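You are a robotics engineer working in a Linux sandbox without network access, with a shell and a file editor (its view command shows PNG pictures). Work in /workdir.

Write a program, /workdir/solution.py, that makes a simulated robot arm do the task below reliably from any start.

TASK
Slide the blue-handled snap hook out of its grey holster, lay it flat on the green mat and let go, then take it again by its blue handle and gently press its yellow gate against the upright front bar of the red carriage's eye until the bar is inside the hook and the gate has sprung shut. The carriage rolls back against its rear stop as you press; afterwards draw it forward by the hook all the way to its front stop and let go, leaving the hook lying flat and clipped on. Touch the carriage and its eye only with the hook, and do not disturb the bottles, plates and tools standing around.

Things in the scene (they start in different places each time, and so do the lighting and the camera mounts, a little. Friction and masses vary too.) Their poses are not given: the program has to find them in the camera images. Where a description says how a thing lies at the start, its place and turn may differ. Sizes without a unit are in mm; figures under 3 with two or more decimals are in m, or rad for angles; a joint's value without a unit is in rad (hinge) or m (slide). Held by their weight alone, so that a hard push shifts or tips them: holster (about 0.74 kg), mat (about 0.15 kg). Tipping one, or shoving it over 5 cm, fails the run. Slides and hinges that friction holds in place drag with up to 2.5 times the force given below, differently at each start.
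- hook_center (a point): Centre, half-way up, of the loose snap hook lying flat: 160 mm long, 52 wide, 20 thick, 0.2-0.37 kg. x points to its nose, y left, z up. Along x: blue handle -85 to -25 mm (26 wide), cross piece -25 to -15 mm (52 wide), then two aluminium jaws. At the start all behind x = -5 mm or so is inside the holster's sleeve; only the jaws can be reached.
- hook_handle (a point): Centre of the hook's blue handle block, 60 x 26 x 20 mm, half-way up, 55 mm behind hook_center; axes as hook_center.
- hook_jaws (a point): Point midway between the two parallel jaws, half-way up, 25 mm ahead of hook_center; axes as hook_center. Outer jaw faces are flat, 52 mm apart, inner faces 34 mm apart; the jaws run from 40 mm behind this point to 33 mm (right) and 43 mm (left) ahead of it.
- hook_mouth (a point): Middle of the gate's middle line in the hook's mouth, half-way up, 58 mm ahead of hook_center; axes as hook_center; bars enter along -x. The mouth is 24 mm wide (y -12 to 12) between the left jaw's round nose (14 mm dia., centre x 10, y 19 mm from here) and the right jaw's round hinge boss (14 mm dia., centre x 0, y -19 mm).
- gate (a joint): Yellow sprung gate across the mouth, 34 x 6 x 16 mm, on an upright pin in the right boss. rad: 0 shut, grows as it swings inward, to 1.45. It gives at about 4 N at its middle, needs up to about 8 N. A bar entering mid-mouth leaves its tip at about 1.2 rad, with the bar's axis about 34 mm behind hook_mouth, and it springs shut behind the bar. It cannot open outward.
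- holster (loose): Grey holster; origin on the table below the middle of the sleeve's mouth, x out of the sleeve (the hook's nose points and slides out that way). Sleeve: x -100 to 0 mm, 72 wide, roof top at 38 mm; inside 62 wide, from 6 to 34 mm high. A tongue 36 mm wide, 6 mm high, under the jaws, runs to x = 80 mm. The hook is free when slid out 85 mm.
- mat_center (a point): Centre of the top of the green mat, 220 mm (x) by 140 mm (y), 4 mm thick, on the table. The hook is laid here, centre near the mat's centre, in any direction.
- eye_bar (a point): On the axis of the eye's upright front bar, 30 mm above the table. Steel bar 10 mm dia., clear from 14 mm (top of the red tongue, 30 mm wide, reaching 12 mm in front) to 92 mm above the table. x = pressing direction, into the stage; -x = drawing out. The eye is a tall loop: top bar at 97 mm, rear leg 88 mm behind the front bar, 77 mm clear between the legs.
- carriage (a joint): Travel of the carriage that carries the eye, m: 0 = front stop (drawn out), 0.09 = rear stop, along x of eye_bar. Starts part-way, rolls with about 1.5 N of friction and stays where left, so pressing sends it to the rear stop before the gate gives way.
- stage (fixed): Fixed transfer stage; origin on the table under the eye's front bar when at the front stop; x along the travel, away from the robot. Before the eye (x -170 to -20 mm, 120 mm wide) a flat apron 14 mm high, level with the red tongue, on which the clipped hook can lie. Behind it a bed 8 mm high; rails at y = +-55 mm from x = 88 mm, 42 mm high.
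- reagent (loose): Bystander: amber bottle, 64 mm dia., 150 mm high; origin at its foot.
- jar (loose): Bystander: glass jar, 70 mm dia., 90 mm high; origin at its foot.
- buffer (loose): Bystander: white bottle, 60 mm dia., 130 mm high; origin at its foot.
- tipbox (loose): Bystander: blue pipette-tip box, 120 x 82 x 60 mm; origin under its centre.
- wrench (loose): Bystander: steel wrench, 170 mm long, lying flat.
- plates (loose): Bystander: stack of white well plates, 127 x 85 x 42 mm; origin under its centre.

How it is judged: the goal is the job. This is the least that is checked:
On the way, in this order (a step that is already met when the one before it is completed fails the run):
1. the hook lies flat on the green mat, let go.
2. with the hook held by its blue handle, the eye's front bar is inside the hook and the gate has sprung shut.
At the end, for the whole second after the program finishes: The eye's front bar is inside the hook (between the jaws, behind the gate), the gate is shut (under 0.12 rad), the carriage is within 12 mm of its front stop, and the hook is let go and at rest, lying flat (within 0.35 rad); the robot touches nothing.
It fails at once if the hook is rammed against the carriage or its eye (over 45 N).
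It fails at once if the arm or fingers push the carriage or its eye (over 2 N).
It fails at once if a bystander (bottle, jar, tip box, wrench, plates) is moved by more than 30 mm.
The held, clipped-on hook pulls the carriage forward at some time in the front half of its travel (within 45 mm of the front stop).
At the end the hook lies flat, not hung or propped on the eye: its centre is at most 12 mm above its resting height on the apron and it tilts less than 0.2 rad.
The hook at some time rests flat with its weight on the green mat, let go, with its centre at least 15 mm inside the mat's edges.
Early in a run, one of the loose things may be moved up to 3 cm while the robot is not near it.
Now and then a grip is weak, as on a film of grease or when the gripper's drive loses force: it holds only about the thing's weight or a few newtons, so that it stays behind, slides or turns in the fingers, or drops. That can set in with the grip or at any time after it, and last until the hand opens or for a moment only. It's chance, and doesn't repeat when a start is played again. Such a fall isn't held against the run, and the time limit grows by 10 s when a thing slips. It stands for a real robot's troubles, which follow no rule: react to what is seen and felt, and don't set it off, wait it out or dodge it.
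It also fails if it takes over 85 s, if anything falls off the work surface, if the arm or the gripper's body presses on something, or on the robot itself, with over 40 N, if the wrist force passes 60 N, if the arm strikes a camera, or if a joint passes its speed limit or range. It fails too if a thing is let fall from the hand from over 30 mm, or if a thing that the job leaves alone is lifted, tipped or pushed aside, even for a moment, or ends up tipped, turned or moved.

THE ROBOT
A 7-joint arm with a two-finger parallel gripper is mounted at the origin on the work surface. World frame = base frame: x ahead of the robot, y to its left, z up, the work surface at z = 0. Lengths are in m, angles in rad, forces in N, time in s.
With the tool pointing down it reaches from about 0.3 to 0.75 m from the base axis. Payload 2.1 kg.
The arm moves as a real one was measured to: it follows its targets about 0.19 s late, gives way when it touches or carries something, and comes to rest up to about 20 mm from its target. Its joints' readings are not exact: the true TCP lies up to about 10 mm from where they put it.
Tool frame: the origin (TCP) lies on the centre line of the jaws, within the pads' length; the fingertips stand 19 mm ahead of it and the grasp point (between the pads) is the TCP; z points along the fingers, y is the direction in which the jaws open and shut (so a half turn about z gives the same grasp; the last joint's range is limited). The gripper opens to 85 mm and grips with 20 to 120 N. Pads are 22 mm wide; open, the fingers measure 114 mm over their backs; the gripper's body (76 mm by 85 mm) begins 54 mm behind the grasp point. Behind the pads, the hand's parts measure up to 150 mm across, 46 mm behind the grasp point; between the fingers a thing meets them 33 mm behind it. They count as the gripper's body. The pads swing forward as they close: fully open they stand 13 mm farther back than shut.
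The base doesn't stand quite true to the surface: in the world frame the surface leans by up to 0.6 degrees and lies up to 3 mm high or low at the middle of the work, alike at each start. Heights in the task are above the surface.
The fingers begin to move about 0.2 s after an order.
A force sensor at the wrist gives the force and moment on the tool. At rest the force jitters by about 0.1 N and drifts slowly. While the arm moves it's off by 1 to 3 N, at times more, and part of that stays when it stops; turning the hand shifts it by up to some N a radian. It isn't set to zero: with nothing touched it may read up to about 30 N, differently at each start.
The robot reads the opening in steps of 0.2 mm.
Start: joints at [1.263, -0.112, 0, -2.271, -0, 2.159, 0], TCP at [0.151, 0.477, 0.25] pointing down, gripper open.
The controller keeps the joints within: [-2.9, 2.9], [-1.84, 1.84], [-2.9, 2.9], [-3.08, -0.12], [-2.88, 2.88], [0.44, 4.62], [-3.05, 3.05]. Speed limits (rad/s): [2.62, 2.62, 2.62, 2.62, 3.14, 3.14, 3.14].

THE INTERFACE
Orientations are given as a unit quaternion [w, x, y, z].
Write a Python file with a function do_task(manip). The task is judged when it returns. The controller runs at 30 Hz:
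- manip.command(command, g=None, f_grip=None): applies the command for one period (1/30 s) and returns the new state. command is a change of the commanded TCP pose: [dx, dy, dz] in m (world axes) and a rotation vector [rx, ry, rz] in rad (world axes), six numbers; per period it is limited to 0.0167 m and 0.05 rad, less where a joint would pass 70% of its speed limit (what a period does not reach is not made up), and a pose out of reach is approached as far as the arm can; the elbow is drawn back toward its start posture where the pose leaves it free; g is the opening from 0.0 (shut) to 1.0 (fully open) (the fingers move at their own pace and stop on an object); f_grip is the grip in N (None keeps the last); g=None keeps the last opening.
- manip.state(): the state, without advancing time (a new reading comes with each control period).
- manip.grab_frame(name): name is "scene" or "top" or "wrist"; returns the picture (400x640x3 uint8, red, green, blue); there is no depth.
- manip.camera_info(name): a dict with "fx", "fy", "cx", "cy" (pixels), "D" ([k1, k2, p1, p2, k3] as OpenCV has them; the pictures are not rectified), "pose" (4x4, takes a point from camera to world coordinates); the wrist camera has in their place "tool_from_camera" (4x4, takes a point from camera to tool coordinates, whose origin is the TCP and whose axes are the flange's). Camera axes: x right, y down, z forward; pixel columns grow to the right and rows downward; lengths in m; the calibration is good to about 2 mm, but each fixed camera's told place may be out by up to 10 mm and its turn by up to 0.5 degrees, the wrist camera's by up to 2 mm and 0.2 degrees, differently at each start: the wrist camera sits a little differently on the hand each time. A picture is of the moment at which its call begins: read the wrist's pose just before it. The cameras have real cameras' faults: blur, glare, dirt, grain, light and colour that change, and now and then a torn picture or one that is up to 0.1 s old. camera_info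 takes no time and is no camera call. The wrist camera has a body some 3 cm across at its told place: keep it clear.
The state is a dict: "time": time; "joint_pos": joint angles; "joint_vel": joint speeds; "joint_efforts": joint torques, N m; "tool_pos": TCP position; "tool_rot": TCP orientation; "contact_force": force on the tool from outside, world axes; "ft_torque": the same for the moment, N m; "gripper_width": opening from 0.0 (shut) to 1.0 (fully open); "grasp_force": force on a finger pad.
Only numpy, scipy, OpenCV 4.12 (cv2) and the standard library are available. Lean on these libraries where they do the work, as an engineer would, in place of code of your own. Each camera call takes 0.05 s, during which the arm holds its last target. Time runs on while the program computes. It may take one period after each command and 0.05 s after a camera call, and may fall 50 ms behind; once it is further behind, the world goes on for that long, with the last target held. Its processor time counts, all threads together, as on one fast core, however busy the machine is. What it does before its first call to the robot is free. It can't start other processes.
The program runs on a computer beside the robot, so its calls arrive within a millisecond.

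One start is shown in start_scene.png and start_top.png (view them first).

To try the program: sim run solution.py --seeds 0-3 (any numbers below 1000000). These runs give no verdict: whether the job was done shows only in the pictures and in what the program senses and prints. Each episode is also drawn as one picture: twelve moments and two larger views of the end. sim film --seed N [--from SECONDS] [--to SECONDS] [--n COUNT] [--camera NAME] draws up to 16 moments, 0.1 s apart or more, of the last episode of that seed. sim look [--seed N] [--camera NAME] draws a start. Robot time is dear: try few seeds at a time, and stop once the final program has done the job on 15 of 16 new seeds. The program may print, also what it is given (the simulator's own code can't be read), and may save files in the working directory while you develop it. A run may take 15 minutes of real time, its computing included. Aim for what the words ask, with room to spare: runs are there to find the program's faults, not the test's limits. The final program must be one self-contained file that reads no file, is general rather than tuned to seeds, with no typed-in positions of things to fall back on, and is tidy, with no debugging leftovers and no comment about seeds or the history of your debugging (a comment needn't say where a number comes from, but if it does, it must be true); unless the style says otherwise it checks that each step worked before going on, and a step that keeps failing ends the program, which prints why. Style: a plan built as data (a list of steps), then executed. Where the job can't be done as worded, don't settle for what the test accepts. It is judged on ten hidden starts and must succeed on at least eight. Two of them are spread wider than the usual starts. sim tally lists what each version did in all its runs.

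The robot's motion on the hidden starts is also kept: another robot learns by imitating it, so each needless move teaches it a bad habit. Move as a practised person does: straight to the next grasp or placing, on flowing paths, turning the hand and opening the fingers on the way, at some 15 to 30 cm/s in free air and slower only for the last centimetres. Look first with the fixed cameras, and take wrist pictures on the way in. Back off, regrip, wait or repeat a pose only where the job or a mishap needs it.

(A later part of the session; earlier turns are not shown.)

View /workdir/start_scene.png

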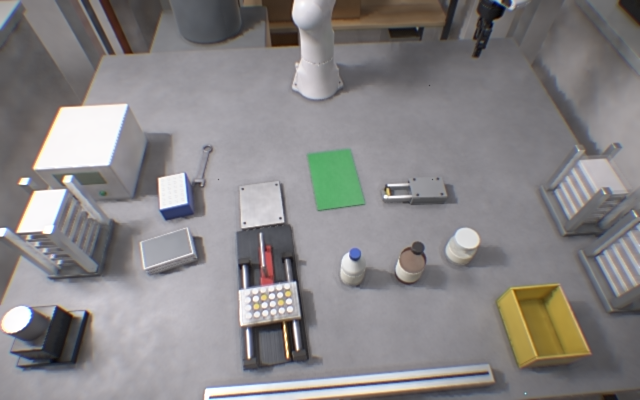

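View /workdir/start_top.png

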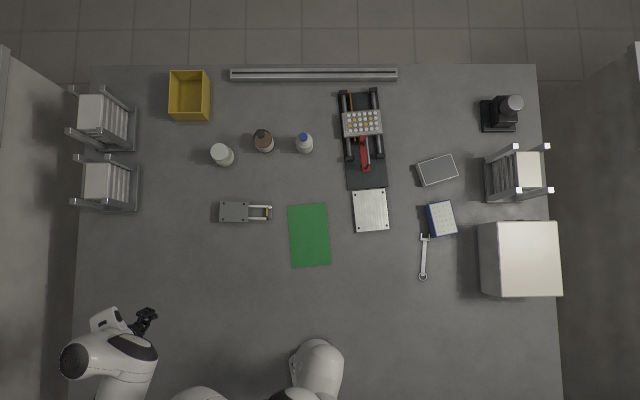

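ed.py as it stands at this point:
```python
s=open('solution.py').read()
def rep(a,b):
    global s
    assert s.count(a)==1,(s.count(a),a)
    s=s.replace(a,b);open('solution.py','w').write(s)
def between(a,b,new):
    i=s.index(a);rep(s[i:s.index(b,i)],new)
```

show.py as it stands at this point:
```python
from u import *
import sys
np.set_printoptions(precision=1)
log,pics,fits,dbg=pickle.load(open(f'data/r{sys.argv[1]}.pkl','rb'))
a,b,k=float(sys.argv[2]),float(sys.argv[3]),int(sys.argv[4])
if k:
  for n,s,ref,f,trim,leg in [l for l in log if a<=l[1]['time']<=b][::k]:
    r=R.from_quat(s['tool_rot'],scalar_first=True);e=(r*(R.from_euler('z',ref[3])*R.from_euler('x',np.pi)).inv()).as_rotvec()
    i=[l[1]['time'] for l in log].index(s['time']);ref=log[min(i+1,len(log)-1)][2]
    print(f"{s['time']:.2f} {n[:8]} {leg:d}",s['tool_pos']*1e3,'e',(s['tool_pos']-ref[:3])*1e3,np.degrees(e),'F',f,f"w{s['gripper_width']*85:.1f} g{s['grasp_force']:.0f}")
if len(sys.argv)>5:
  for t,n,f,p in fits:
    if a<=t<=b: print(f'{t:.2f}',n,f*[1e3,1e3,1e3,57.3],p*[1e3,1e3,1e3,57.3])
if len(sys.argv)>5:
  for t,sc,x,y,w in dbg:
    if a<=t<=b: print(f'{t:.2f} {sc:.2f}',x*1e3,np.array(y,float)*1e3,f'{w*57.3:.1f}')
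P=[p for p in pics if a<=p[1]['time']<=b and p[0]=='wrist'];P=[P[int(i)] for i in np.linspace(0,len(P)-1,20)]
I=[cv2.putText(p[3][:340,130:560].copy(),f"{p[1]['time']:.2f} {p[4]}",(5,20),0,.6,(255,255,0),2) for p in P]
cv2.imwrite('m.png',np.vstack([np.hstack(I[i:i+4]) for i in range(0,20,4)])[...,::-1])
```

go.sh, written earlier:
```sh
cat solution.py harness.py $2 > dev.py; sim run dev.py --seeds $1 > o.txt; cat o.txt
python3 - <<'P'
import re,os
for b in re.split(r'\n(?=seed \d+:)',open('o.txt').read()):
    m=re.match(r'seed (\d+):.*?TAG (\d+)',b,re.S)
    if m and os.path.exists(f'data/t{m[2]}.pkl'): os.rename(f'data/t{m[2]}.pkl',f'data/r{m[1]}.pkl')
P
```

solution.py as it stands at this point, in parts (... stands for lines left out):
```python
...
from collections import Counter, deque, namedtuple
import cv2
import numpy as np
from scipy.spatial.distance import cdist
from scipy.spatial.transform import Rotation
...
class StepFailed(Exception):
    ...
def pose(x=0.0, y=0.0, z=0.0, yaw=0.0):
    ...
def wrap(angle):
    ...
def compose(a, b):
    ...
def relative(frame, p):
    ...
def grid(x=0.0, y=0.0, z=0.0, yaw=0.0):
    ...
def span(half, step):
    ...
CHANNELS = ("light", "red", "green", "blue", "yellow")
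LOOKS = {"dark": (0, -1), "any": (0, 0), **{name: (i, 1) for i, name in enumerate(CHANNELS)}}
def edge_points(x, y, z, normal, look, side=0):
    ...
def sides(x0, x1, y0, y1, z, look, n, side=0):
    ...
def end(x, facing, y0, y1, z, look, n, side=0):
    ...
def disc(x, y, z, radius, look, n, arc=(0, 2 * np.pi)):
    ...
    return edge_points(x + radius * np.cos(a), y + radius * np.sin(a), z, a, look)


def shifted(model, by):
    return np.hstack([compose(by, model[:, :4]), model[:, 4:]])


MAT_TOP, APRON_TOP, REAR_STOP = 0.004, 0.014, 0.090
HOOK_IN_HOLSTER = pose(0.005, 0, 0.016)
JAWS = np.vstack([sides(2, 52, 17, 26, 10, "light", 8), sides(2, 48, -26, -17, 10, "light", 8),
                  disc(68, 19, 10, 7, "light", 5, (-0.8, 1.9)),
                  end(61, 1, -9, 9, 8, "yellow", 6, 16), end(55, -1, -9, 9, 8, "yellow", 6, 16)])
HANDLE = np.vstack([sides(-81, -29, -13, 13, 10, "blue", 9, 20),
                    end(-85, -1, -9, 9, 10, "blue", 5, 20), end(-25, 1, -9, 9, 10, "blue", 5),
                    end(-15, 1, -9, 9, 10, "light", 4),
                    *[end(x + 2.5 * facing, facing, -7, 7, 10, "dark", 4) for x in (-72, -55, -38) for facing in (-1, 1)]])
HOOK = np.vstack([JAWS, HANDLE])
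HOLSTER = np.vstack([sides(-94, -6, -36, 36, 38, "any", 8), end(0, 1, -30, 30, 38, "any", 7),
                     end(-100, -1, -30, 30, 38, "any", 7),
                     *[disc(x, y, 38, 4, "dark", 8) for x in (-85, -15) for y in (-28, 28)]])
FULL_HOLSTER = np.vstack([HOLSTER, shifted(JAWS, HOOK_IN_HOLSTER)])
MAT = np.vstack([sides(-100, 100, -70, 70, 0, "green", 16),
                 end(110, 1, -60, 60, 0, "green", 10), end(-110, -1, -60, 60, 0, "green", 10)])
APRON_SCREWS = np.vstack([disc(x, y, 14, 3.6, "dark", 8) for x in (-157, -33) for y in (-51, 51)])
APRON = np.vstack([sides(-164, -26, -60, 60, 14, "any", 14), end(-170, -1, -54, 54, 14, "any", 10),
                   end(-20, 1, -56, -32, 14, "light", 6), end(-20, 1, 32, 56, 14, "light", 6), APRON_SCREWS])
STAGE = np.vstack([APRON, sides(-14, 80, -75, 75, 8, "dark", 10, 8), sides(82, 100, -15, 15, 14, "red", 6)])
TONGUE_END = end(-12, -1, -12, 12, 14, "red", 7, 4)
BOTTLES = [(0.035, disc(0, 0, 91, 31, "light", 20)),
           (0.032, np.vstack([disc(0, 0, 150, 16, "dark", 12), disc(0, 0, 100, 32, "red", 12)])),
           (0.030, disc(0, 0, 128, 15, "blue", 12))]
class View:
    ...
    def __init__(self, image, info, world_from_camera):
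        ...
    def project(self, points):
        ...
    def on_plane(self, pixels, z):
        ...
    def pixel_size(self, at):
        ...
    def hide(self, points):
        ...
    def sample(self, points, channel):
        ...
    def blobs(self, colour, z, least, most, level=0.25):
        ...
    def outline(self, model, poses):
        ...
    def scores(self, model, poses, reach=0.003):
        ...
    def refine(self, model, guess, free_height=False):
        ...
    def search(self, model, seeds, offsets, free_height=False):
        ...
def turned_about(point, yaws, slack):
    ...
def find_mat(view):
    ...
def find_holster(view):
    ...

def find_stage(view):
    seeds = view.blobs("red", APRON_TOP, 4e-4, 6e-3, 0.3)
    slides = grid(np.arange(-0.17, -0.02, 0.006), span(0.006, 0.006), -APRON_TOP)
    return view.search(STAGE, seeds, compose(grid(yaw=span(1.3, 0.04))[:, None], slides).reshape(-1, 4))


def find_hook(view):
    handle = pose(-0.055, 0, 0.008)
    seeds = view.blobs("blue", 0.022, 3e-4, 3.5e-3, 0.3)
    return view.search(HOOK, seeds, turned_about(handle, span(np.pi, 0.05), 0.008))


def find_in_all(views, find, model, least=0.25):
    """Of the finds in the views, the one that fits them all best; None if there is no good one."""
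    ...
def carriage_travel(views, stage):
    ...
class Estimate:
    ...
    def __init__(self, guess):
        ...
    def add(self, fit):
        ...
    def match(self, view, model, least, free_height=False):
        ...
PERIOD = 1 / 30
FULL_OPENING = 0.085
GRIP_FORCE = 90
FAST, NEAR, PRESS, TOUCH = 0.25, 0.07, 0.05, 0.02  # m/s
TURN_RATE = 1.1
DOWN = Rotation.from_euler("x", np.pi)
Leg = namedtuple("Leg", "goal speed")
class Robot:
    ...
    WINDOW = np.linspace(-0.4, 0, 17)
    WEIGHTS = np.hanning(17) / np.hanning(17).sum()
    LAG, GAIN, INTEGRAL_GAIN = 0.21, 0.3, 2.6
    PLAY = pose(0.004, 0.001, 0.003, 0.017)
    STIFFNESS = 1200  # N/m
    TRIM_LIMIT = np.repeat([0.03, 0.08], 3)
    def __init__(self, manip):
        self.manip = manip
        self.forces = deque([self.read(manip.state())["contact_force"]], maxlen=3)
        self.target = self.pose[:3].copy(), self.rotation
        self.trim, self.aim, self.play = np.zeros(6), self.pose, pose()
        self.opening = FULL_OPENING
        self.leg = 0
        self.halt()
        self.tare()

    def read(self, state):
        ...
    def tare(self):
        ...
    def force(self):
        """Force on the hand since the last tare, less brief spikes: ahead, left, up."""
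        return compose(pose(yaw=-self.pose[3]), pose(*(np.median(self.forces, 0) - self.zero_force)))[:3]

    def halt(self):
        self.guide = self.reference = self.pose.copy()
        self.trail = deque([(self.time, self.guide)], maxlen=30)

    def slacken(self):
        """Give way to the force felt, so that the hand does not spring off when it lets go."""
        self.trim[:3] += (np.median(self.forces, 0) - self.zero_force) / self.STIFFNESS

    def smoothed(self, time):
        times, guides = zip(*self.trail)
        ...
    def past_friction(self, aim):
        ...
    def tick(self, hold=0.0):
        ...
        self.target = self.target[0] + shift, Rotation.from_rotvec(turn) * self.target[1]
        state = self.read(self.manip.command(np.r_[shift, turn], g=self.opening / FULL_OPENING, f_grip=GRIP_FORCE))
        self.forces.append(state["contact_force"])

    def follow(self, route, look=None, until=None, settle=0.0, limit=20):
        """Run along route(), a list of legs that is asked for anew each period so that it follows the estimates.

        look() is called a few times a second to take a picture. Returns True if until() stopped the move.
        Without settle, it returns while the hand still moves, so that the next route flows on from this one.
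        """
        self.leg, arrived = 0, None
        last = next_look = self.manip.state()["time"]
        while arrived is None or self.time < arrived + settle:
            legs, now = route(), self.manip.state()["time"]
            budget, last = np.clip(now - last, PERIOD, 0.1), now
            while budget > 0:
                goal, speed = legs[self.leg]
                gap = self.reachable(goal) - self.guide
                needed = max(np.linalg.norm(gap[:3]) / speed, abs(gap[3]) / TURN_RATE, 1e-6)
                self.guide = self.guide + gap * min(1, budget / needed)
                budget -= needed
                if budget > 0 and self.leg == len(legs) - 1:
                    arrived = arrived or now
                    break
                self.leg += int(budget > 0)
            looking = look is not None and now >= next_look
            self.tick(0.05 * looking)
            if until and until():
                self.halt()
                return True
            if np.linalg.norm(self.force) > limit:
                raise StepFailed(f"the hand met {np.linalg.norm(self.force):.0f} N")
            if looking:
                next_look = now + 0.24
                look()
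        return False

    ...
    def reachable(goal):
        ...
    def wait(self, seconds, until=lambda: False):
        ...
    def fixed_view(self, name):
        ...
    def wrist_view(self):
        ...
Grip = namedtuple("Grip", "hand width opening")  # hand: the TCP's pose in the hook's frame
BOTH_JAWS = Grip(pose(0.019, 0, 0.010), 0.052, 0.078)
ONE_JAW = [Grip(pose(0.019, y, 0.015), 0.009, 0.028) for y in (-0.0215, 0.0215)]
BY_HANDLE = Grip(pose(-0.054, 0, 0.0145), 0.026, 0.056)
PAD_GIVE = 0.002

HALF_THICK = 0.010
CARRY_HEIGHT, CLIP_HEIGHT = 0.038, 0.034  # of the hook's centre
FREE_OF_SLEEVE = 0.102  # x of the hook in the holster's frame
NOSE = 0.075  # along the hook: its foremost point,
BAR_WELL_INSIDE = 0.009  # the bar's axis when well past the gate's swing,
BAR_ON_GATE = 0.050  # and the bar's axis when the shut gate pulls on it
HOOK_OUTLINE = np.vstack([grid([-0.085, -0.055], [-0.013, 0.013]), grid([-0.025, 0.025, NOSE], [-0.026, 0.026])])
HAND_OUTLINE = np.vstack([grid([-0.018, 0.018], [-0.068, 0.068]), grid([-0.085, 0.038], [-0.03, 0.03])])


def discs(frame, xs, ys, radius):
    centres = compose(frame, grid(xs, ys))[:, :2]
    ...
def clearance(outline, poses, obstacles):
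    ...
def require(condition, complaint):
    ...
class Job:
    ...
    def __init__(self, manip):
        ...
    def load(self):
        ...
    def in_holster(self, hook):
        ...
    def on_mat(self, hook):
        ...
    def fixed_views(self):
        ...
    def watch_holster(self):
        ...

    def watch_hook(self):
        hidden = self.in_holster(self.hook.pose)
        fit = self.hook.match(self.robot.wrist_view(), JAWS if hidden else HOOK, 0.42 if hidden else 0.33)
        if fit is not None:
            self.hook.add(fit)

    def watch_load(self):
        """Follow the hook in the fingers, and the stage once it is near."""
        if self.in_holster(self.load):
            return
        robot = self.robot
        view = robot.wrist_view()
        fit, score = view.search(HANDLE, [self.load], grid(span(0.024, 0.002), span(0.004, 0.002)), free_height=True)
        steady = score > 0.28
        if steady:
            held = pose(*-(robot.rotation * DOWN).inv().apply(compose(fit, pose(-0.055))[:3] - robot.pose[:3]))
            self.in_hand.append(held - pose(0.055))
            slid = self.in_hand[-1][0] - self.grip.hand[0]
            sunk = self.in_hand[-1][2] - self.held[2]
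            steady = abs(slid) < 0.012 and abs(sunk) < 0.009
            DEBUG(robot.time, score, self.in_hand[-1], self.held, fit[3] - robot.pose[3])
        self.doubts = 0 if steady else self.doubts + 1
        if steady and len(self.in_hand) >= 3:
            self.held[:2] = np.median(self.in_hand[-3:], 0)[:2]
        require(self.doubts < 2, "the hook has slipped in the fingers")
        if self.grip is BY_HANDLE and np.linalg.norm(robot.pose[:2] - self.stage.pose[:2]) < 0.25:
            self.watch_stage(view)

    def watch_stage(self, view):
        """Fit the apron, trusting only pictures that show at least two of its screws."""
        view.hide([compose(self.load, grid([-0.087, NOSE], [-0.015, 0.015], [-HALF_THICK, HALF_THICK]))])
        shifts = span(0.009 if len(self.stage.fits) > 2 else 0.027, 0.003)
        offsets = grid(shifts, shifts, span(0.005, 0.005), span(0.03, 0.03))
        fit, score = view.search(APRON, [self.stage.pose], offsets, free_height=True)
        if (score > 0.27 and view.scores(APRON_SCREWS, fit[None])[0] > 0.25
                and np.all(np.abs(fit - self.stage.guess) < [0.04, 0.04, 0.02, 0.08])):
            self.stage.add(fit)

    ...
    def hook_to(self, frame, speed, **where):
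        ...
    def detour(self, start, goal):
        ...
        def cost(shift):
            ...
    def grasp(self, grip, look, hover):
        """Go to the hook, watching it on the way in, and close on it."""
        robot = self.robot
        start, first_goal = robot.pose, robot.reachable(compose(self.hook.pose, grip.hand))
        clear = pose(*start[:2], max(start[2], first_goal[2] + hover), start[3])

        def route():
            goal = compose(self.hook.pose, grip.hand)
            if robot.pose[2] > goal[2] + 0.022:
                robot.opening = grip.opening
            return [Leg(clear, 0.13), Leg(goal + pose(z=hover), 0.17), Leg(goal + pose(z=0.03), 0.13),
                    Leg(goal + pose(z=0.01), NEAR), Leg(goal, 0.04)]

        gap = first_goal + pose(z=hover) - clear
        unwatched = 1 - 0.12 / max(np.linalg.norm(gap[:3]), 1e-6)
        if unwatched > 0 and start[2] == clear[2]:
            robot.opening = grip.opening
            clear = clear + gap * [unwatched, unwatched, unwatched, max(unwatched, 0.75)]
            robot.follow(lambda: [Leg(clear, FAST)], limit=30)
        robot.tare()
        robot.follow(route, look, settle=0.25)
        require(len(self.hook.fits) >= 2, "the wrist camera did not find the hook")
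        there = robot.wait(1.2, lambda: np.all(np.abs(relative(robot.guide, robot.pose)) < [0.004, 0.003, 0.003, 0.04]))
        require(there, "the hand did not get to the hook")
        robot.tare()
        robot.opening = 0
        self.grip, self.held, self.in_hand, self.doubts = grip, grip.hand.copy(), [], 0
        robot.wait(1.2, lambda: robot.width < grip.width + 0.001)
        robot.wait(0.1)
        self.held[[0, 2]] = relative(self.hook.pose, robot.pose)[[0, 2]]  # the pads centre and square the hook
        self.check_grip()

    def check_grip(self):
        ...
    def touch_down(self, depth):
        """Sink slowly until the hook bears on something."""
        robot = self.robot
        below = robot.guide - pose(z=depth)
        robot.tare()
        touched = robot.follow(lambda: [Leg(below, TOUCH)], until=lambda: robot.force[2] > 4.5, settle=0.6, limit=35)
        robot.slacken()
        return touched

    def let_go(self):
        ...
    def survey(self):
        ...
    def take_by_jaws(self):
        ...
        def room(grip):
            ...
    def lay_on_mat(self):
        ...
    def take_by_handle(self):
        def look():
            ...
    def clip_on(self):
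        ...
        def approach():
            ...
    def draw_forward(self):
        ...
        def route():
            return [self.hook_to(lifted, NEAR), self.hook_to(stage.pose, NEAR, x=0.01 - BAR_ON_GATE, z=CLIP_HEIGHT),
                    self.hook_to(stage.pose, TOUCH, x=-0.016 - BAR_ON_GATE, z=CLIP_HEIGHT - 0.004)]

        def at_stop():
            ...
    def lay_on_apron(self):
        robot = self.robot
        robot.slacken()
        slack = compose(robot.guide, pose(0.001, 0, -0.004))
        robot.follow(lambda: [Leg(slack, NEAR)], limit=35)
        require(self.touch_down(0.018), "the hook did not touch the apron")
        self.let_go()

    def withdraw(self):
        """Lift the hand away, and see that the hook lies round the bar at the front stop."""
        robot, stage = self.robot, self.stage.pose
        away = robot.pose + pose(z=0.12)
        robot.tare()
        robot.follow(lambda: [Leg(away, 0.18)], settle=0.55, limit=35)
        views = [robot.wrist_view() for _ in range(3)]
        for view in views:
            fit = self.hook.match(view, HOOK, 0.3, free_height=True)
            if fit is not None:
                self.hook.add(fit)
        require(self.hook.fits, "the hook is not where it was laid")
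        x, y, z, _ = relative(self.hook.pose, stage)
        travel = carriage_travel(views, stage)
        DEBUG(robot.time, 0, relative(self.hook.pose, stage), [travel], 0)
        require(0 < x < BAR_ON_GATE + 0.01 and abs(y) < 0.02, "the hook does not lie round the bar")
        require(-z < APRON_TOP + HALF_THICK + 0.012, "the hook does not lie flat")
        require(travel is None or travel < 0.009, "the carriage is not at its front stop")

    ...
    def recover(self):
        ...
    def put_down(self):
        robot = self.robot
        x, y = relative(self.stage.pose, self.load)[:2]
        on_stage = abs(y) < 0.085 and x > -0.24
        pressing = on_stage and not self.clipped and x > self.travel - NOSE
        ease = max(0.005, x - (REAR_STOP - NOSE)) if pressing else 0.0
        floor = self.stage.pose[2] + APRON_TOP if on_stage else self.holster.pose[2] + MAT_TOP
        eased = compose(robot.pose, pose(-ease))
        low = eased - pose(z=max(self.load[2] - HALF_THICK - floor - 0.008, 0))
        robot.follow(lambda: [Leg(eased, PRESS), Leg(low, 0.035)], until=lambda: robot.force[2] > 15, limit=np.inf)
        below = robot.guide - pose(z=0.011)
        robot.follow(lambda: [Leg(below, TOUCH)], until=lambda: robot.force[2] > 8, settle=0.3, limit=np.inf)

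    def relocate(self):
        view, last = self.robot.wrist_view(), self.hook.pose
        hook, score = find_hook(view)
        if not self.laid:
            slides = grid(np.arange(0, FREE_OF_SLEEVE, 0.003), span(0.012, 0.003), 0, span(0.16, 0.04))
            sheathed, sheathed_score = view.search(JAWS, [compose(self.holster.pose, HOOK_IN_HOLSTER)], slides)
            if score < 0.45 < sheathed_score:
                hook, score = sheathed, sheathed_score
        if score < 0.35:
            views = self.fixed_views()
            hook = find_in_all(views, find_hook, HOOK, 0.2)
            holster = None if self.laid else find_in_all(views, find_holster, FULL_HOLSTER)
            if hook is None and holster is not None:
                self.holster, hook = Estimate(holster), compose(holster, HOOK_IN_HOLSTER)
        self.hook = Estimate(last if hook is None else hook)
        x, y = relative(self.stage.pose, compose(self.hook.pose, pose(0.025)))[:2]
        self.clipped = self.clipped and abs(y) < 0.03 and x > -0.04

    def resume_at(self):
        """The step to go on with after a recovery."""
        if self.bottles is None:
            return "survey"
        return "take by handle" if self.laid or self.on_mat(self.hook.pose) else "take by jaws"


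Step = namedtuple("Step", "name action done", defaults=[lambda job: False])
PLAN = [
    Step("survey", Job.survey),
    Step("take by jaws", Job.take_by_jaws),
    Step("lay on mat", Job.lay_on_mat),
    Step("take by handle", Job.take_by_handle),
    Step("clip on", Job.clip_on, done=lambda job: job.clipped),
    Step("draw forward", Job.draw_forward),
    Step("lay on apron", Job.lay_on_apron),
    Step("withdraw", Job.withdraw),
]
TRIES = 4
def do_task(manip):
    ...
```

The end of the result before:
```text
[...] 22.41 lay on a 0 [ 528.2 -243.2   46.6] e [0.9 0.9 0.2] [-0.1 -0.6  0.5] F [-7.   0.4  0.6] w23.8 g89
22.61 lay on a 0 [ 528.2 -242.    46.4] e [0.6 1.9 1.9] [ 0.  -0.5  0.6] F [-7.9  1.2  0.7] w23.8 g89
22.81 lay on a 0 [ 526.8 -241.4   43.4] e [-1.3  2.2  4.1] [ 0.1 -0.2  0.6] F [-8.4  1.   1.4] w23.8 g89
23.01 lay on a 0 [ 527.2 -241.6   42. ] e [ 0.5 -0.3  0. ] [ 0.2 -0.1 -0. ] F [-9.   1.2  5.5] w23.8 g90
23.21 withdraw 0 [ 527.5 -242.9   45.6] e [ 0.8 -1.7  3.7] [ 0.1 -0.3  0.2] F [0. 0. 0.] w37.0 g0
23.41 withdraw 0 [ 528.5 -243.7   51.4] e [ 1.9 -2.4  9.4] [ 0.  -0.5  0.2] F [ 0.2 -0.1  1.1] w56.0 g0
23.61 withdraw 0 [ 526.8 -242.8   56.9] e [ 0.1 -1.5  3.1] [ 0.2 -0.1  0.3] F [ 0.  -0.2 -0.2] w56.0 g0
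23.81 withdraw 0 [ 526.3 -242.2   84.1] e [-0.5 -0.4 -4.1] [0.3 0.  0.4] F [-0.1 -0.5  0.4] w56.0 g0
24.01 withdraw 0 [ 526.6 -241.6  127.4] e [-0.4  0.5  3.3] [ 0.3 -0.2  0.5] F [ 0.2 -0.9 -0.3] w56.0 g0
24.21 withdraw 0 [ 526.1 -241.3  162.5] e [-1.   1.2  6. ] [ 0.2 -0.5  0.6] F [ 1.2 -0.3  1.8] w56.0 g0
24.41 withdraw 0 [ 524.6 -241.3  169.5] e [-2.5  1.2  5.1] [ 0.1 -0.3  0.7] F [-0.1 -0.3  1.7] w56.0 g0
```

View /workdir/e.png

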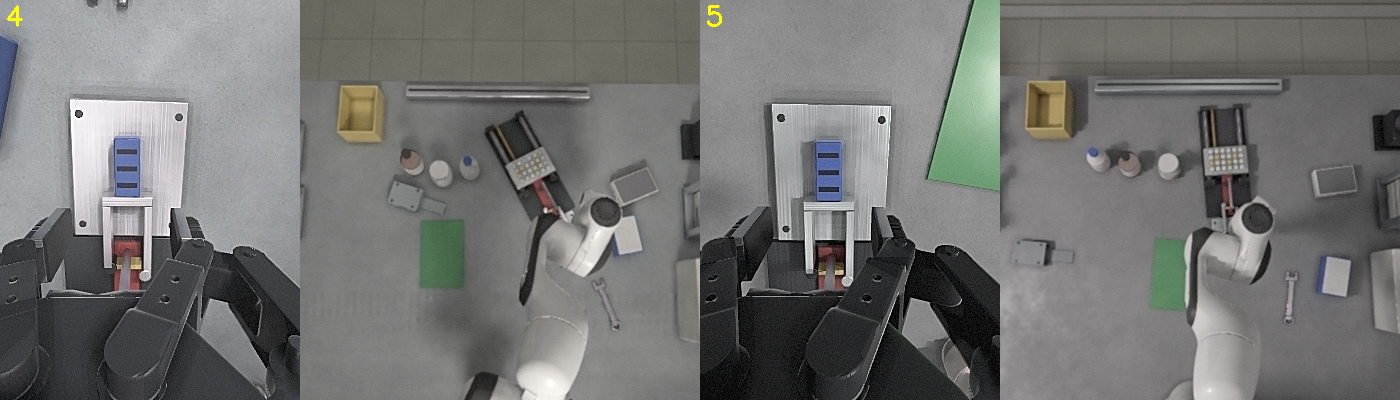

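```bash
cd /workdir; python3 - <<'E'
from ed import *
rep('self.guide = self.reference = self.pose.copy()','self.guide = self.aim = self.reference = self.pose.copy()')
rep('self.trim, self.aim, self.play = np.zeros(6), self.pose, pose()','self.trim, self.play = np.zeros(6), pose()')
rep('def slacken(self):','def slacken(self, axes):')
rep('Give way to the force felt, so','Give way to the force felt along some world axes, so')
rep('self.trim[:3] += (np.median(self.forces, 0) - self.zero_force) /','self.trim[axes] += (np.median(self.forces, 0) - self.zero_force)[axes] /')
rep('robot.slacken()\n        return','robot.slacken([2])\n        return')
rep('robot.slacken()\n','robot.slacken([0, 1])\n')
rep('CARRY_HEIGHT, CLIP_HEIGHT = 0.038, 0.034','CARRY_HEIGHT, CLIP_HEIGHT = 0.040, 0.038')
rep('x=0.01 - BAR_ON_GATE, z=CLIP_HEIGHT)','x=0.008 - BAR_ON_GATE, z=CLIP_HEIGHT - 0.005)')
rep('z=CLIP_HEIGHT - 0.004)','z=CLIP_HEIGHT - 0.008)')
rep('BAR_ON_GATE = 0.050','BAR_ON_GATE = 0.051')
between('    def relocate','    def resume_at','''    def rest_height(self, hook):
        """Height of the hook's centre if it lies where the pose says."""
        table, support = self.stage.pose[2] if self.laid else self.holster.pose[2], [0.0]
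        if self.in_holster(hook):
            return self.holster.pose[2] + HOOK_IN_HOLSTER[2]
        for point in compose(hook, grid([-0.06, -0.02, 0.02])):
            x, y = relative(self.stage.pose, point)[:2]
            support += [APRON_TOP * (-0.17 < x < -0.02 and abs(y) < 0.07), BED_TOP * (x > -0.02 and abs(y) < 0.085),
                        MAT_TOP * np.all(np.abs(relative(self.mat, point)[:2]) < [0.11, 0.07]),
                        HOLSTER_FLOOR * self.in_holster(point)]
        return table + max(support) + HALF_THICK

    def relocate(self):
        """Look for the loose hook: under the hand, part-way in the holster, then anywhere on the table."""
        view = self.robot.wrist_view()
        hook, score = find_hook(view, self.rest_height(self.hook.pose))
        if not self.laid:
            slides = grid(np.arange(-0.006, FREE_OF_SLEEVE, 0.003), span(0.012, 0.003), 0, span(0.16, 0.04))
            sheathed, sheathed_score = view.search(JAWS, [compose(self.holster.pose, HOOK_IN_HOLSTER)], slides)
            if score < 0.45 < sheathed_score:
                hook, score = sheathed, sheathed_score
        if score < 0.35:
            views = self.fixed_views()
            hook = find_in_all(views, find_hook, HOOK, 0.2)
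            holster = None if self.laid else find_in_all(views, find_holster, FULL_HOLSTER)
            if hook is None and holster is not None:
                self.holster, hook = Estimate(holster), compose(holster, HOOK_IN_HOLSTER)
        hook = self.hook.pose if hook is None else hook
        DEBUG(self.robot.time, -score - 1, hook, self.hook.pose, 0)
        self.hook = Estimate(pose(*hook[:2], self.rest_height(hook), wrap(hook[3])))
        x, y = relative(self.stage.pose, compose(hook, pose(0.025)))[:2]
        self.clipped = self.clipped and abs(y) < 0.03 and x > -0.04

''')
rep('''def find_hook(view):
    handle = pose(-0.055, 0, 0.008)
    seeds = view.blobs("blue", 0.022,''','''def find_hook(view, height=0.014):
    handle = pose(-0.055, 0, 0.008)
    seeds = view.blobs("blue", height + handle[2],''')
rep('MAT_TOP, APRON_TOP, REAR_STOP = 0.004, 0.014, 0.090','MAT_TOP, HOLSTER_FLOOR, BED_TOP, APRON_TOP = 0.004, 0.006, 0.008, 0.014\nREAR_STOP = 0.090')
rep('''        floor = self.stage.pose[2] + APRON_TOP if on_stage else self.holster.pose[2] + MAT_TOP
''','')
rep('self.load[2] - HALF_THICK - floor - 0.008','self.load[2] - self.rest_height(self.load) - 0.008')
rep('''        on_stage = abs(y) < 0.085 and x > -0.24
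        pressing = on_stage and not self.clipped and x > self.travel - NOSE
''','''        pressing = not self.clipped and abs(y) < 0.04 and x > self.travel - NOSE
''')
E
bash go.sh 9-14; python3 summ.py 9 10 11 12 13 14
```

View /workdir/e.png

```text
seed 9: ran (24.88 s, 0.97 s of it while the program computed)
  peaks (forces smoothed over 0.04 s; joint_speed as a share of its limit): {'wrist_N': 10.61, 'joint_speed': 0.41}
  printed:
    [0.0 survey] [0.8 take by jaws] [5.7 lay on mat] [10.5 take by handle] [13.0 clip on] [18.2 draw forward] [21.0 lay on apron] [22.1 withdraw] Done: the hook lies clipped on, with the carriage at its front stop.
    TAG 36080144
seed 10: ran (24.2 s, 0.95 s of it while the program computed)
  peaks (forces smoothed over 0.04 s; joint_speed as a share of its limit): {'wrist_N': 9.37, 'joint_speed': 0.38}
  printed:
    [0.0 survey] [0.6 take by jaws] [5.3 lay on mat] [9.3 take by handle] [11.6 clip on] [17.6 draw forward] [20.4 lay on apron] [21.5 withdraw] Done: the hook lies clipped on, with the carriage at its front stop.
    TAG 38506701
seed 11: ran (24.02 s, 0.97 s of it while the program computed)
  peaks (forces smoothed over 0.04 s; joint_speed as a share of its limit): {'wrist_N': 10.81, 'joint_speed': 0.48}
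  printed:
    [0.0 survey] [0.7 take by jaws] [5.4 lay on mat] [9.5 take by handle] [12.0 clip on] [17.3 draw forward] [20.2 lay on apron] [21.3 withdraw] Done: the hook lies clipped on, with the carriage at its front stop.
    TAG 35265374
seed 12: ran (24.49 s, 0.69 s of it while the program computed)
  peaks (forces smoothed over 0.04 s; joint_speed as a share of its limit): {'wrist_N': 12.34, 'joint_speed': 0.45}
  printed:
    [0.0 survey] [0.6 take by jaws] [5.4 lay on mat] [9.3 take by handle] [11.7 clip on] [17.8 draw forward] [20.7 lay on apron] [21.8 withdraw] Done: the hook lies clipped on, with the carriage at its front stop.
    TAG 36435035
seed 13: ran (23.94 s, 0.68 s of it while the program computed)
  peaks (forces smoothed over 0.04 s; joint_speed as a share of its limit): {'wrist_N': 10.63, 'joint_speed': 0.49}
  printed:
    [0.0 survey] [0.7 take by jaws] [5.4 lay on mat] [9.4 take by handle] [11.9 clip on] [17.4 draw forward] [20.3 lay on apron] [21.2 withdraw] Done: the hook lies clipped on, with the carriage at its front stop.
    TAG 38288572
seed 14: ran (23.91 s, 1.19 s of it while the program computed)
  peaks (forces smoothed over 0.04 s; joint_speed as a share of its limit): {'wrist_N': 11.28, 'joint_speed': 0.48}
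  printed:
    [0.0 survey] [0.7 take by jaws] [5.3 lay on mat] [9.2 take by handle] [11.6 clip on] [17.2 draw forward] [20.1 lay on apron] [21.2 withdraw] Done: the hook lies clipped on, with the carriage at its front stop.
    TAG 37850897
seed 9 drawn, picture: /workdir/pics/film_41_9.png
seed 10 drawn, picture: /workdir/pics/film_41_10.png
seed 11 drawn, picture: /workdir/pics/film_41_11.png
seed 12 drawn, picture: /workdir/pics/film_41_12.png
seed 13 drawn, picture: /workdir/pics/film_41_13.png
seed 14 drawn, picture: /workdir/pics/film_41_14.png
6 run
== seed 9
 F y jaws:[2 2 1] on mat:[3 3 6] handle:[2 1 2] lip on:[5 3 4] orward:[8 2 2]  apron:[9 2 7] thdraw:[1 1 2]
  jaw 9 sc 0.81 held0 [17.   0.  11.3] med [17.9 -0.1 11.8 -0.1] min [17.8 -0.2 11.5 -0.5] max [18.  -0.  12.1  0.1]
  hnd 32 sc 0.50 held0 [-52.4   0.   15. ] med [-53.9  -0.2  17.7   0.1] min [-55.5  -1.   16.   -1.3] max [-52.8   0.2  19.9   1.3]
  stage 28 first [ 7.5 -0.4  1.1 -0.3] [ 5.9  2.4  2.9 -0.4] [ 3.8  4.1  2.8 -0.1] nholster 6
== seed 10
 F y jaws:[2 2 1] on mat:[2 1 6] handle:[1 1 2] lip on:[5 4 4] orward:[7 2 2]  apron:[ 9  1 10] thdraw:[1 1 1]
  jaw 5 sc 0.87 held0 [ 15.2 -21.5  14.6] med [  9.7 -19.6  16.8   0.3] min [  9.6 -19.8  16.3   0.1] max [  9.8 -19.5  17.6   0.7]
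  hnd 36 sc 0.60 held0 [-52.1   0.   13.9] med [-53.2   2.6  17.1  -0.4] min [-53.7   1.6  12.8  -1. ] max [-50.9   2.9  18.1   0. ]
  stage 27 first [ 3.6  2.5 -0.3  0.2] [ 2.4  3.1 -0.1  0.4] [2.  2.2 0.1 0.3] nholster 5
  depth 51 mouth y -0.2..4.8 zmin 27 end [(array([ 50.1,   5.8, -30.8,   1.9]), array([0.]))]
== seed 11
 F y jaws:[2 3 2] on mat:[2 2 6] handle:[2 1 1] lip on:[5 3 3] orward:[7 1 2]  apron:[10  2 10] thdraw:[1 1 1]
  jaw 6 sc 0.87 held0 [17.9  0.  10.5] med [20.8  1.6 10.8  0.6] min [20.7  1.2 10.7  0.2] max [21.   1.8 11.   1.1]
  hnd 34 sc 0.60 held0 [-51.5   0.   13.7] med [-52.2   0.1  15.3   0.1] min [-53.   -0.2  11.9  -1.8] max [-50.6   0.9  16.9   0.7]
  stage 30 first [ 6.2  6.3  7.7 -1. ] [5.1 6.4 7.3 0. ] [2.1 5.7 1.7 1.2] nholster 5
  depth 51 mouth y -2.1..4.6 zmin 26 end [(array([ 52. ,   3.3, -32.9,   0.8]), array([0.]))]
== seed 12
 F y jaws:[2 2 2] on mat:[2 1 5] handle:[2 1 1] lip on:[7 4 3] orward:[8 1 1]  apron:[10  2 11] thdraw:[1 1 1]
  jaw 6 sc 0.90 held0 [16.5  0.  12.3] med [18.4 -0.  12.7 -0.4] min [18.3 -0.2 11.9 -1.2] max [18.5  0.3 13.1  0.1]
  hnd 37 sc 0.57 held0 [-52.4   0.   14. ] med [-52.4   1.3  15.7  -0.2] min [-53.5  -1.5  12.5  -1.8] max [-50.7   2.3  17.2   1.9]
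  stage 28 first [ 3.3  2.1  0.7 -0. ] [2.2 2.7 0.2 0.2] [1.8 2.4 0.2 0.2] nholster 7
  depth 50 mouth y 1.4..2.9 zmin 27 end [(array([ 50.9,   5.1, -33.5,  16.3]), array([0.]))]
== seed 13
 F y jaws:[2 3 1] on mat:[3 2 6] handle:[2 1 2] lip on:[5 3 5] orward:[7 2 3]  apron:[9 1 7] thdraw:[2 1 3]
  jaw 6 sc 0.88 held0 [17.4  0.  11.8] med [18.2 -0.  13.5  0.1] min [18.1 -0.1 13.3 -0.2] max [18.2  0.  13.9  0.3]
  hnd 35 sc 0.59 held0 [-52.6   0.   14.5] med [-52.4  -0.2  19.4  -0.2] min [-55.5  -1.   17.6  -1.7] max [-51.    0.4  21.5   1. ]
  stage 29 first [8.2 4.1 1.4 0.9] [6.  4.5 1.2 0.7] [ 1.9  2.7 -1.5  0.3] nholster 5
  depth 49 mouth y -2.2..3.3 zmin 29 end [(array([ 51.7,   5.5, -31.6,   2.9]), array([0.]))]
== seed 14
 F y jaws:[2 2 1] on mat:[3 2 8] handle:[1 1 2] lip on:[7 4 4] orward:[8 1 1]  apron:[9 1 9] thdraw:[1 1 2]
  jaw 5 sc 0.81 held0 [ 16.3 -21.5  13.8] med [ 13.1 -21.2  15.3   0.2] min [ 13.  -21.3  15.1   0. ] max [ 13.2 -21.1  15.7   0.3]
  hnd 36 sc 0.49 held0 [-51.3   0.   13. ] med [-51.9   0.5  14.4  -0.1] min [-52.5  -0.2  11.9  -1.1] max [-50.6   1.6  15.8   0.8]
  stage 28 first [ 2.   3.6 -0.   0.5] [1.4 2.  0.3 0. ] [1.2 1.9 0.3 0.1] nholster 5
  depth 51 mouth y 0.3..5.9 zmin 27 end [(array([ 52. ,   2.5, -31.6,  -8.8]), array([0.]))]
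```

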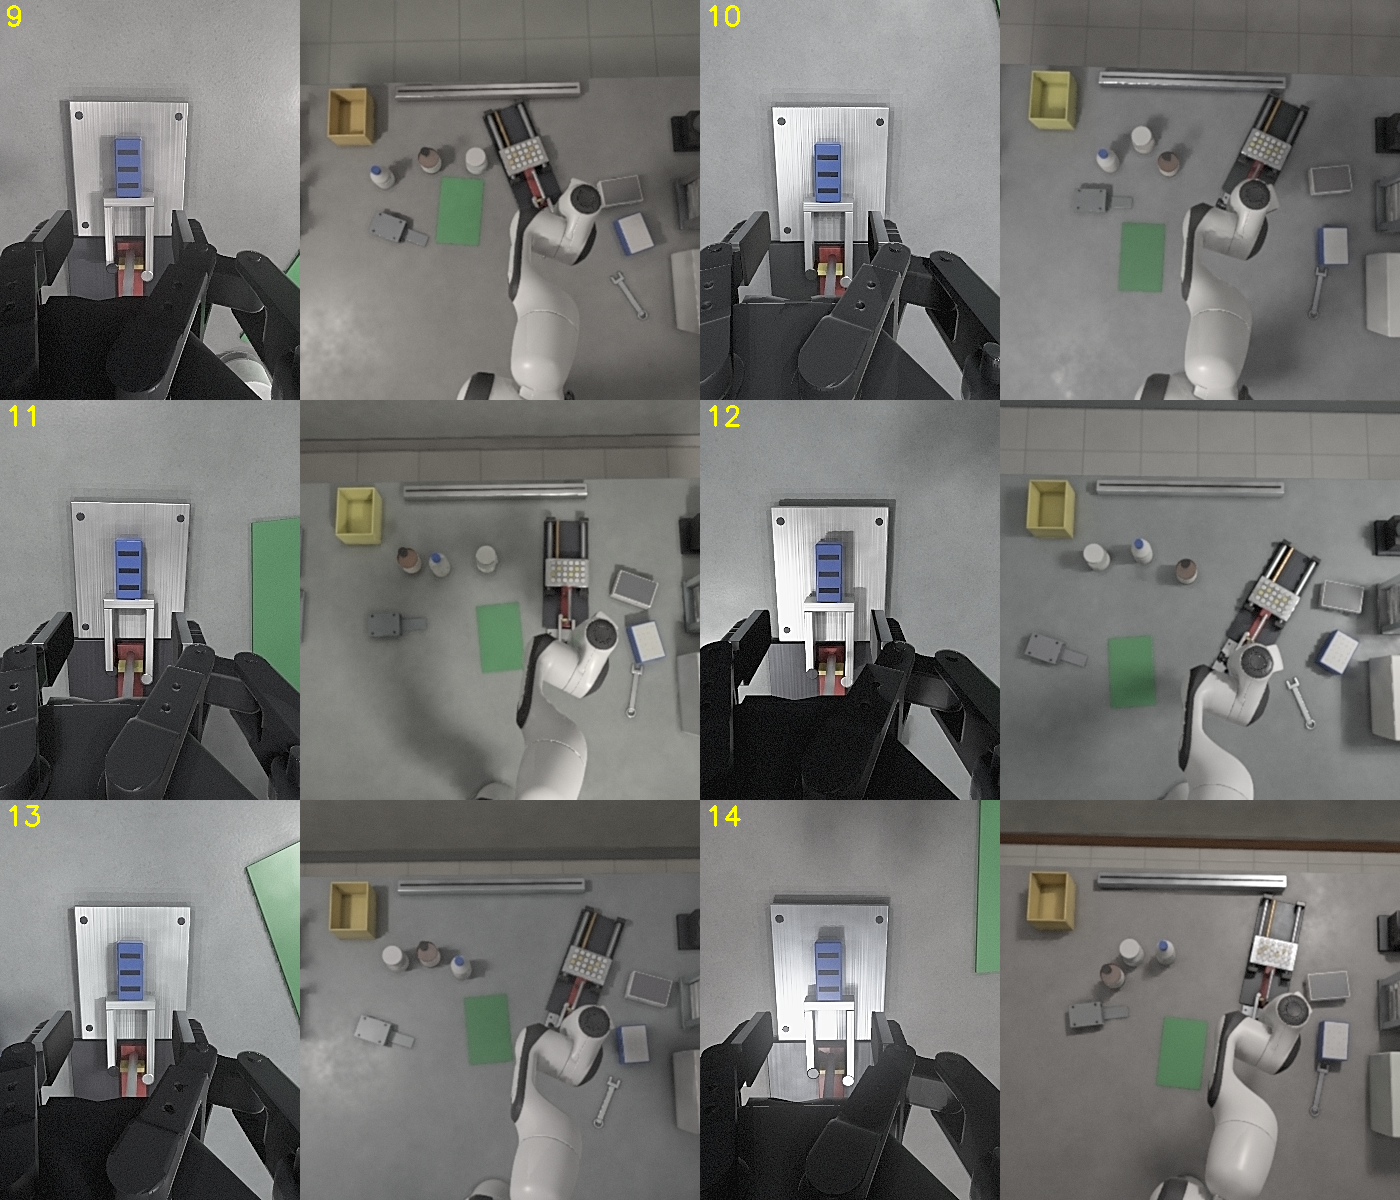

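```bash
cd /workdir; python3 - <<'E'
from ed import *
between('    def watch_load','    def watch_stage','''    def watch_load(self):
        """Follow the hook in the fingers, as soon as its handle shows, and the stage once it is near."""
        robot = self.robot
        sheathed = self.in_holster(self.load)
        if sheathed and relative(self.holster.pose, self.load)[0] < 0.048:
            return False
        view = robot.wrist_view()
        if sheathed:
            view.hide([compose(self.holster.pose, grid([-0.1, 0], [-0.036, 0.036], 0.038))])
        fit, score = view.search(HANDLE, [self.load], grid(span(0.024, 0.002), span(0.004, 0.002)), not sheathed)
        steady = score > (0.15 if sheathed else 0.28)
        if steady:
            handle = compose(fit, HANDLE_CENTRE)
            self.in_hand.append(HANDLE_CENTRE + pose(*(robot.rotation * DOWN).inv().apply((robot.pose - handle)[:3])))
            slid, _, sunk, _ = self.in_hand[-1] - np.mean(self.in_hand[:-1][:4], 0)
            steady = abs(slid) < 0.009 and abs(sunk) < 0.007
            DEBUG(robot.time, score, self.in_hand[-1], self.held, fit[3] - robot.pose[3])
            if not steady:
                self.in_hand.pop()
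        self.doubts = 0 if steady else self.doubts + 1
        require(self.doubts < 3, "the hook has slipped in the fingers")
        self.held[:2] = np.median(self.in_hand[-5:], 0)[:2]
        if self.grip is BY_HANDLE and np.linalg.norm(robot.pose[:2] - self.stage.pose[:2]) < 0.25:
            self.watch_stage(view)
        return steady

''')
rep('self.grip, self.held, self.in_hand, self.doubts = grip, grip.hand.copy(), [], 0','self.grip, self.held = grip, grip.hand.copy()')
rep('''square the hook
''','''square the hook
        self.in_hand, self.doubts = [self.held.copy()], 0
''')
rep('''            if looking:
                next_look = now + 0.24
                look()
''','''            if looking:
                next_look = now + (0.1 if look() is False else 0.24)
''')
rep('steady = abs(slid) < 0.009 and abs(sunk) < 0.007','steady = abs(slid) < 0.009 and abs(sunk) < 0.007')
rep('        return steady\n','        return bool(steady)\n')
rep('''to take a picture. Returns True if until() stopped the move.
''','''to take a picture, and sooner again if it returns False.
        Returns True if until() stopped the move.
''')
rep('''    handle = pose(-0.055, 0, 0.008)
''','''    handle = HANDLE_CENTRE + pose(z=0.008)
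''')
rep('JAWS = np.vstack([sides(2','HANDLE_CENTRE = pose(-0.055)\nJAWS = np.vstack([sides(2')
rep('''                self.hook.add(fit)
        require(self.hook.fits, "the hook is not''','''                self.hook.add(fit)
            self.watch_stage(view, self.hook.pose)
        stage = self.stage.pose
        require(self.hook.fits, "the hook is not''')
rep('robot, stage = self.robot, self.stage.pose\n','robot = self.robot\n')
rep('def watch_stage(self, view):','def watch_stage(self, view, hook):')
rep('view.hide([compose(self.load, grid([-0.087','view.hide([compose(hook, grid([-0.087')
rep('self.watch_stage(view)\n','self.watch_stage(view, self.load)\n')
E
cat > fault.py <<'E'

SCRIPT={'35265374':[('lay on mat',1,.55,9,3),('lay on mat',2,1.9,9,3),('clip on',1,1.0,9,3)],
'36435035':[('lay on mat',1,1.9,.07,.3),('clip on',1,.9,.07,.3),('draw forward',1,1.2,9,.6)],
'38288572':[('clip on',1,4.0,9,.3),('lay on apron',1,0,9,2)]}
def FAULT(s,g,f):
    tag=f"{abs(s.m.camera_info('top')['pose'][0,3])*1e8:.0f}";t=s.m.state()['time']-s.t0
    for st,n,a,d,w in SCRIPT.get(tag,[]):
        if s.step==st and s.n[st]==n and g==0 and s.job.grip is not None and a<t:
            k=s.__dict__.setdefault('cnt',{});k[st,n]=k.get((st,n),0)+1
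            if k[st,n]<=round(d*30): return (s.job.grip.width*1e3+w)/85,f
    return g,f
E
bash go.sh 11-13 fault.py; python3 summ.py 11 12 13; python3 show.py 12 5 30 0
```

View /workdir/e.png

```text
seed 11: ran (33.85 s, 1.1 s of it while the program computed)
  peaks (forces smoothed over 0.04 s; joint_speed as a share of its limit): {'wrist_N': 13.79, 'joint_speed': 0.48}
  printed:
    [0.0 survey] [0.8 take by jaws] [5.2 lay on mat] 'lay on mat' failed: the hook has slipped in the fingers
    [9.1 take by jaws] [11.3 lay on mat] [14.3 take by handle] [16.6 clip on] 'clip on' failed: the hook has slipped in the fingers
    [19.1 take by handle] 'take by handle' failed: the hook is not between the fingers
    [22.4 take by handle] 'take by handle' failed: the hook is not between the fingers
    [25.8 take by handle] 'take by handle' failed: the hook is not between the fingers
    [29.1 take by handle] 'take by handle' failed: the hook is not between the fingers
    Giving up: 'take by handle' failed 4 times: the hook is not between the fingers
    TAG 35265374
seed 12: stopped at 33.94 s: the program stopped with an error, or used up its computing time (33.94 s, 0.74 s of it while the program computed)
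  peaks (forces smoothed over 0.04 s; joint_speed as a share of its limit): {'wrist_N': 12.07, 'joint_speed': 0.46}
  printed:
    Traceback (most recent call last):
      File "/workdir/dev.py", line 930, in do_task
        print('TAG',tag);pickle.dump((r.log,r.pics,fits,DBG),open(f'/workdir/data/t{tag}.pkl','wb'))
                         ~~~~~~~~~~~^^^^^^^^^^^^^^^^^^^^^^^^^^^^^^^^^^^^^^^^^^^^^^^^^^^^^^^^^^^^^^^^
    OSError: [Errno 27] File too large
    [0.0 survey] [0.6 take by jaws] [5.7 lay on mat] [9.6 take by handle] [12.0 clip on] 'clip on' failed: the hook has slipped in the fingers
    [16.3 take by handle] [18.2 clip on] [23.4 draw forward] 'draw forward' failed: the hook has slipped in the fingers
    [27.6 take by handle] [29.4 draw forward] [31.4 lay on apron] [32.6 withdraw] Done: the hook lies clipped on, with the carriage at its front stop.
    TAG 36435035
seed 13: stopped at 33.42 s: the program stopped with an error, or used up its computing time (33.42 s, 0.97 s of it while the program computed)
  peaks (forces smoothed over 0.04 s; joint_speed as a share of its limit): {'wrist_N': 13.16, 'joint_speed': 0.49}
  printed:
    Traceback (most recent call last):
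      File "/workdir/dev.py", line 930, in do_task
        print('TAG',tag);pickle.dump((r.log,r.pics,fits,DBG),open(f'/workdir/data/t{tag}.pkl','wb'))
                         ~~~~~~~~~~~^^^^^^^^^^^^^^^^^^^^^^^^^^^^^^^^^^^^^^^^^^^^^^^^^^^^^^^^^^^^^^^^
    OSError: [Errno 27] File too large
    [0.0 survey] [0.7 take by jaws] [5.5 lay on mat] [9.6 take by handle] [12.2 clip on] 'clip on' failed: the hook has slipped in the fingers
    [21.3 take by handle] [23.6 clip on] [27.9 draw forward] [30.8 lay on apron] [32.0 withdraw] Done: the hook lies clipped on, with the carriage at its front stop.
    TAG 38288572
seed 11 drawn, picture: /workdir/pics/film_44_11.png
seed 12 drawn, picture: /workdir/pics/film_44_12.png
seed 13 drawn, picture: /workdir/pics/film_44_13.png
3 run
== seed 11
 F y jaws:[2 4 6] on mat:[ 3  3 10] handle:[2 2 4] lip on:[ 2  1 10]
  jaw 13 sc 0.27 held0 [16.5  0.  11.8] med [19.5  0.3 11.4  0.4] min [18.9 -2.8  2.3 -0.3] max [33.9  3.4 16.9  4.9]
  hnd 3 sc 0.56 held0 [-52.4   0.   13.8] med [-62.5  -0.3  30.7  -0.7] min [-62.5  -0.3  30.2  -0.8] max [-62.1  -0.2  30.8  -0.7]
Traceback (most recent call last):
  File "/workdir/summ.py", line 7, in <module>
    log,pics,fits,dbg=pickle.load(open(f'data/r{sd}.pkl','rb'));print('== seed',sd)
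                      ~~~~~~~~~~~^^^^^^^^^^^^^^^^^^^^^^^^^^^^^^
_pickle.UnpicklingError: pickle data was truncated
Traceback (most recent call last):
  File "/workdir/show.py", line 4, in <module>
    log,pics,fits,dbg=pickle.load(open(f'data/r{sys.argv[1]}.pkl','rb'))
                      ~~~~~~~~~~~^^^^^^^^^^^^^^^^^^^^^^^^^^^^^^^^^^^^^^^
_pickle.UnpicklingError: pickle data was truncated
```

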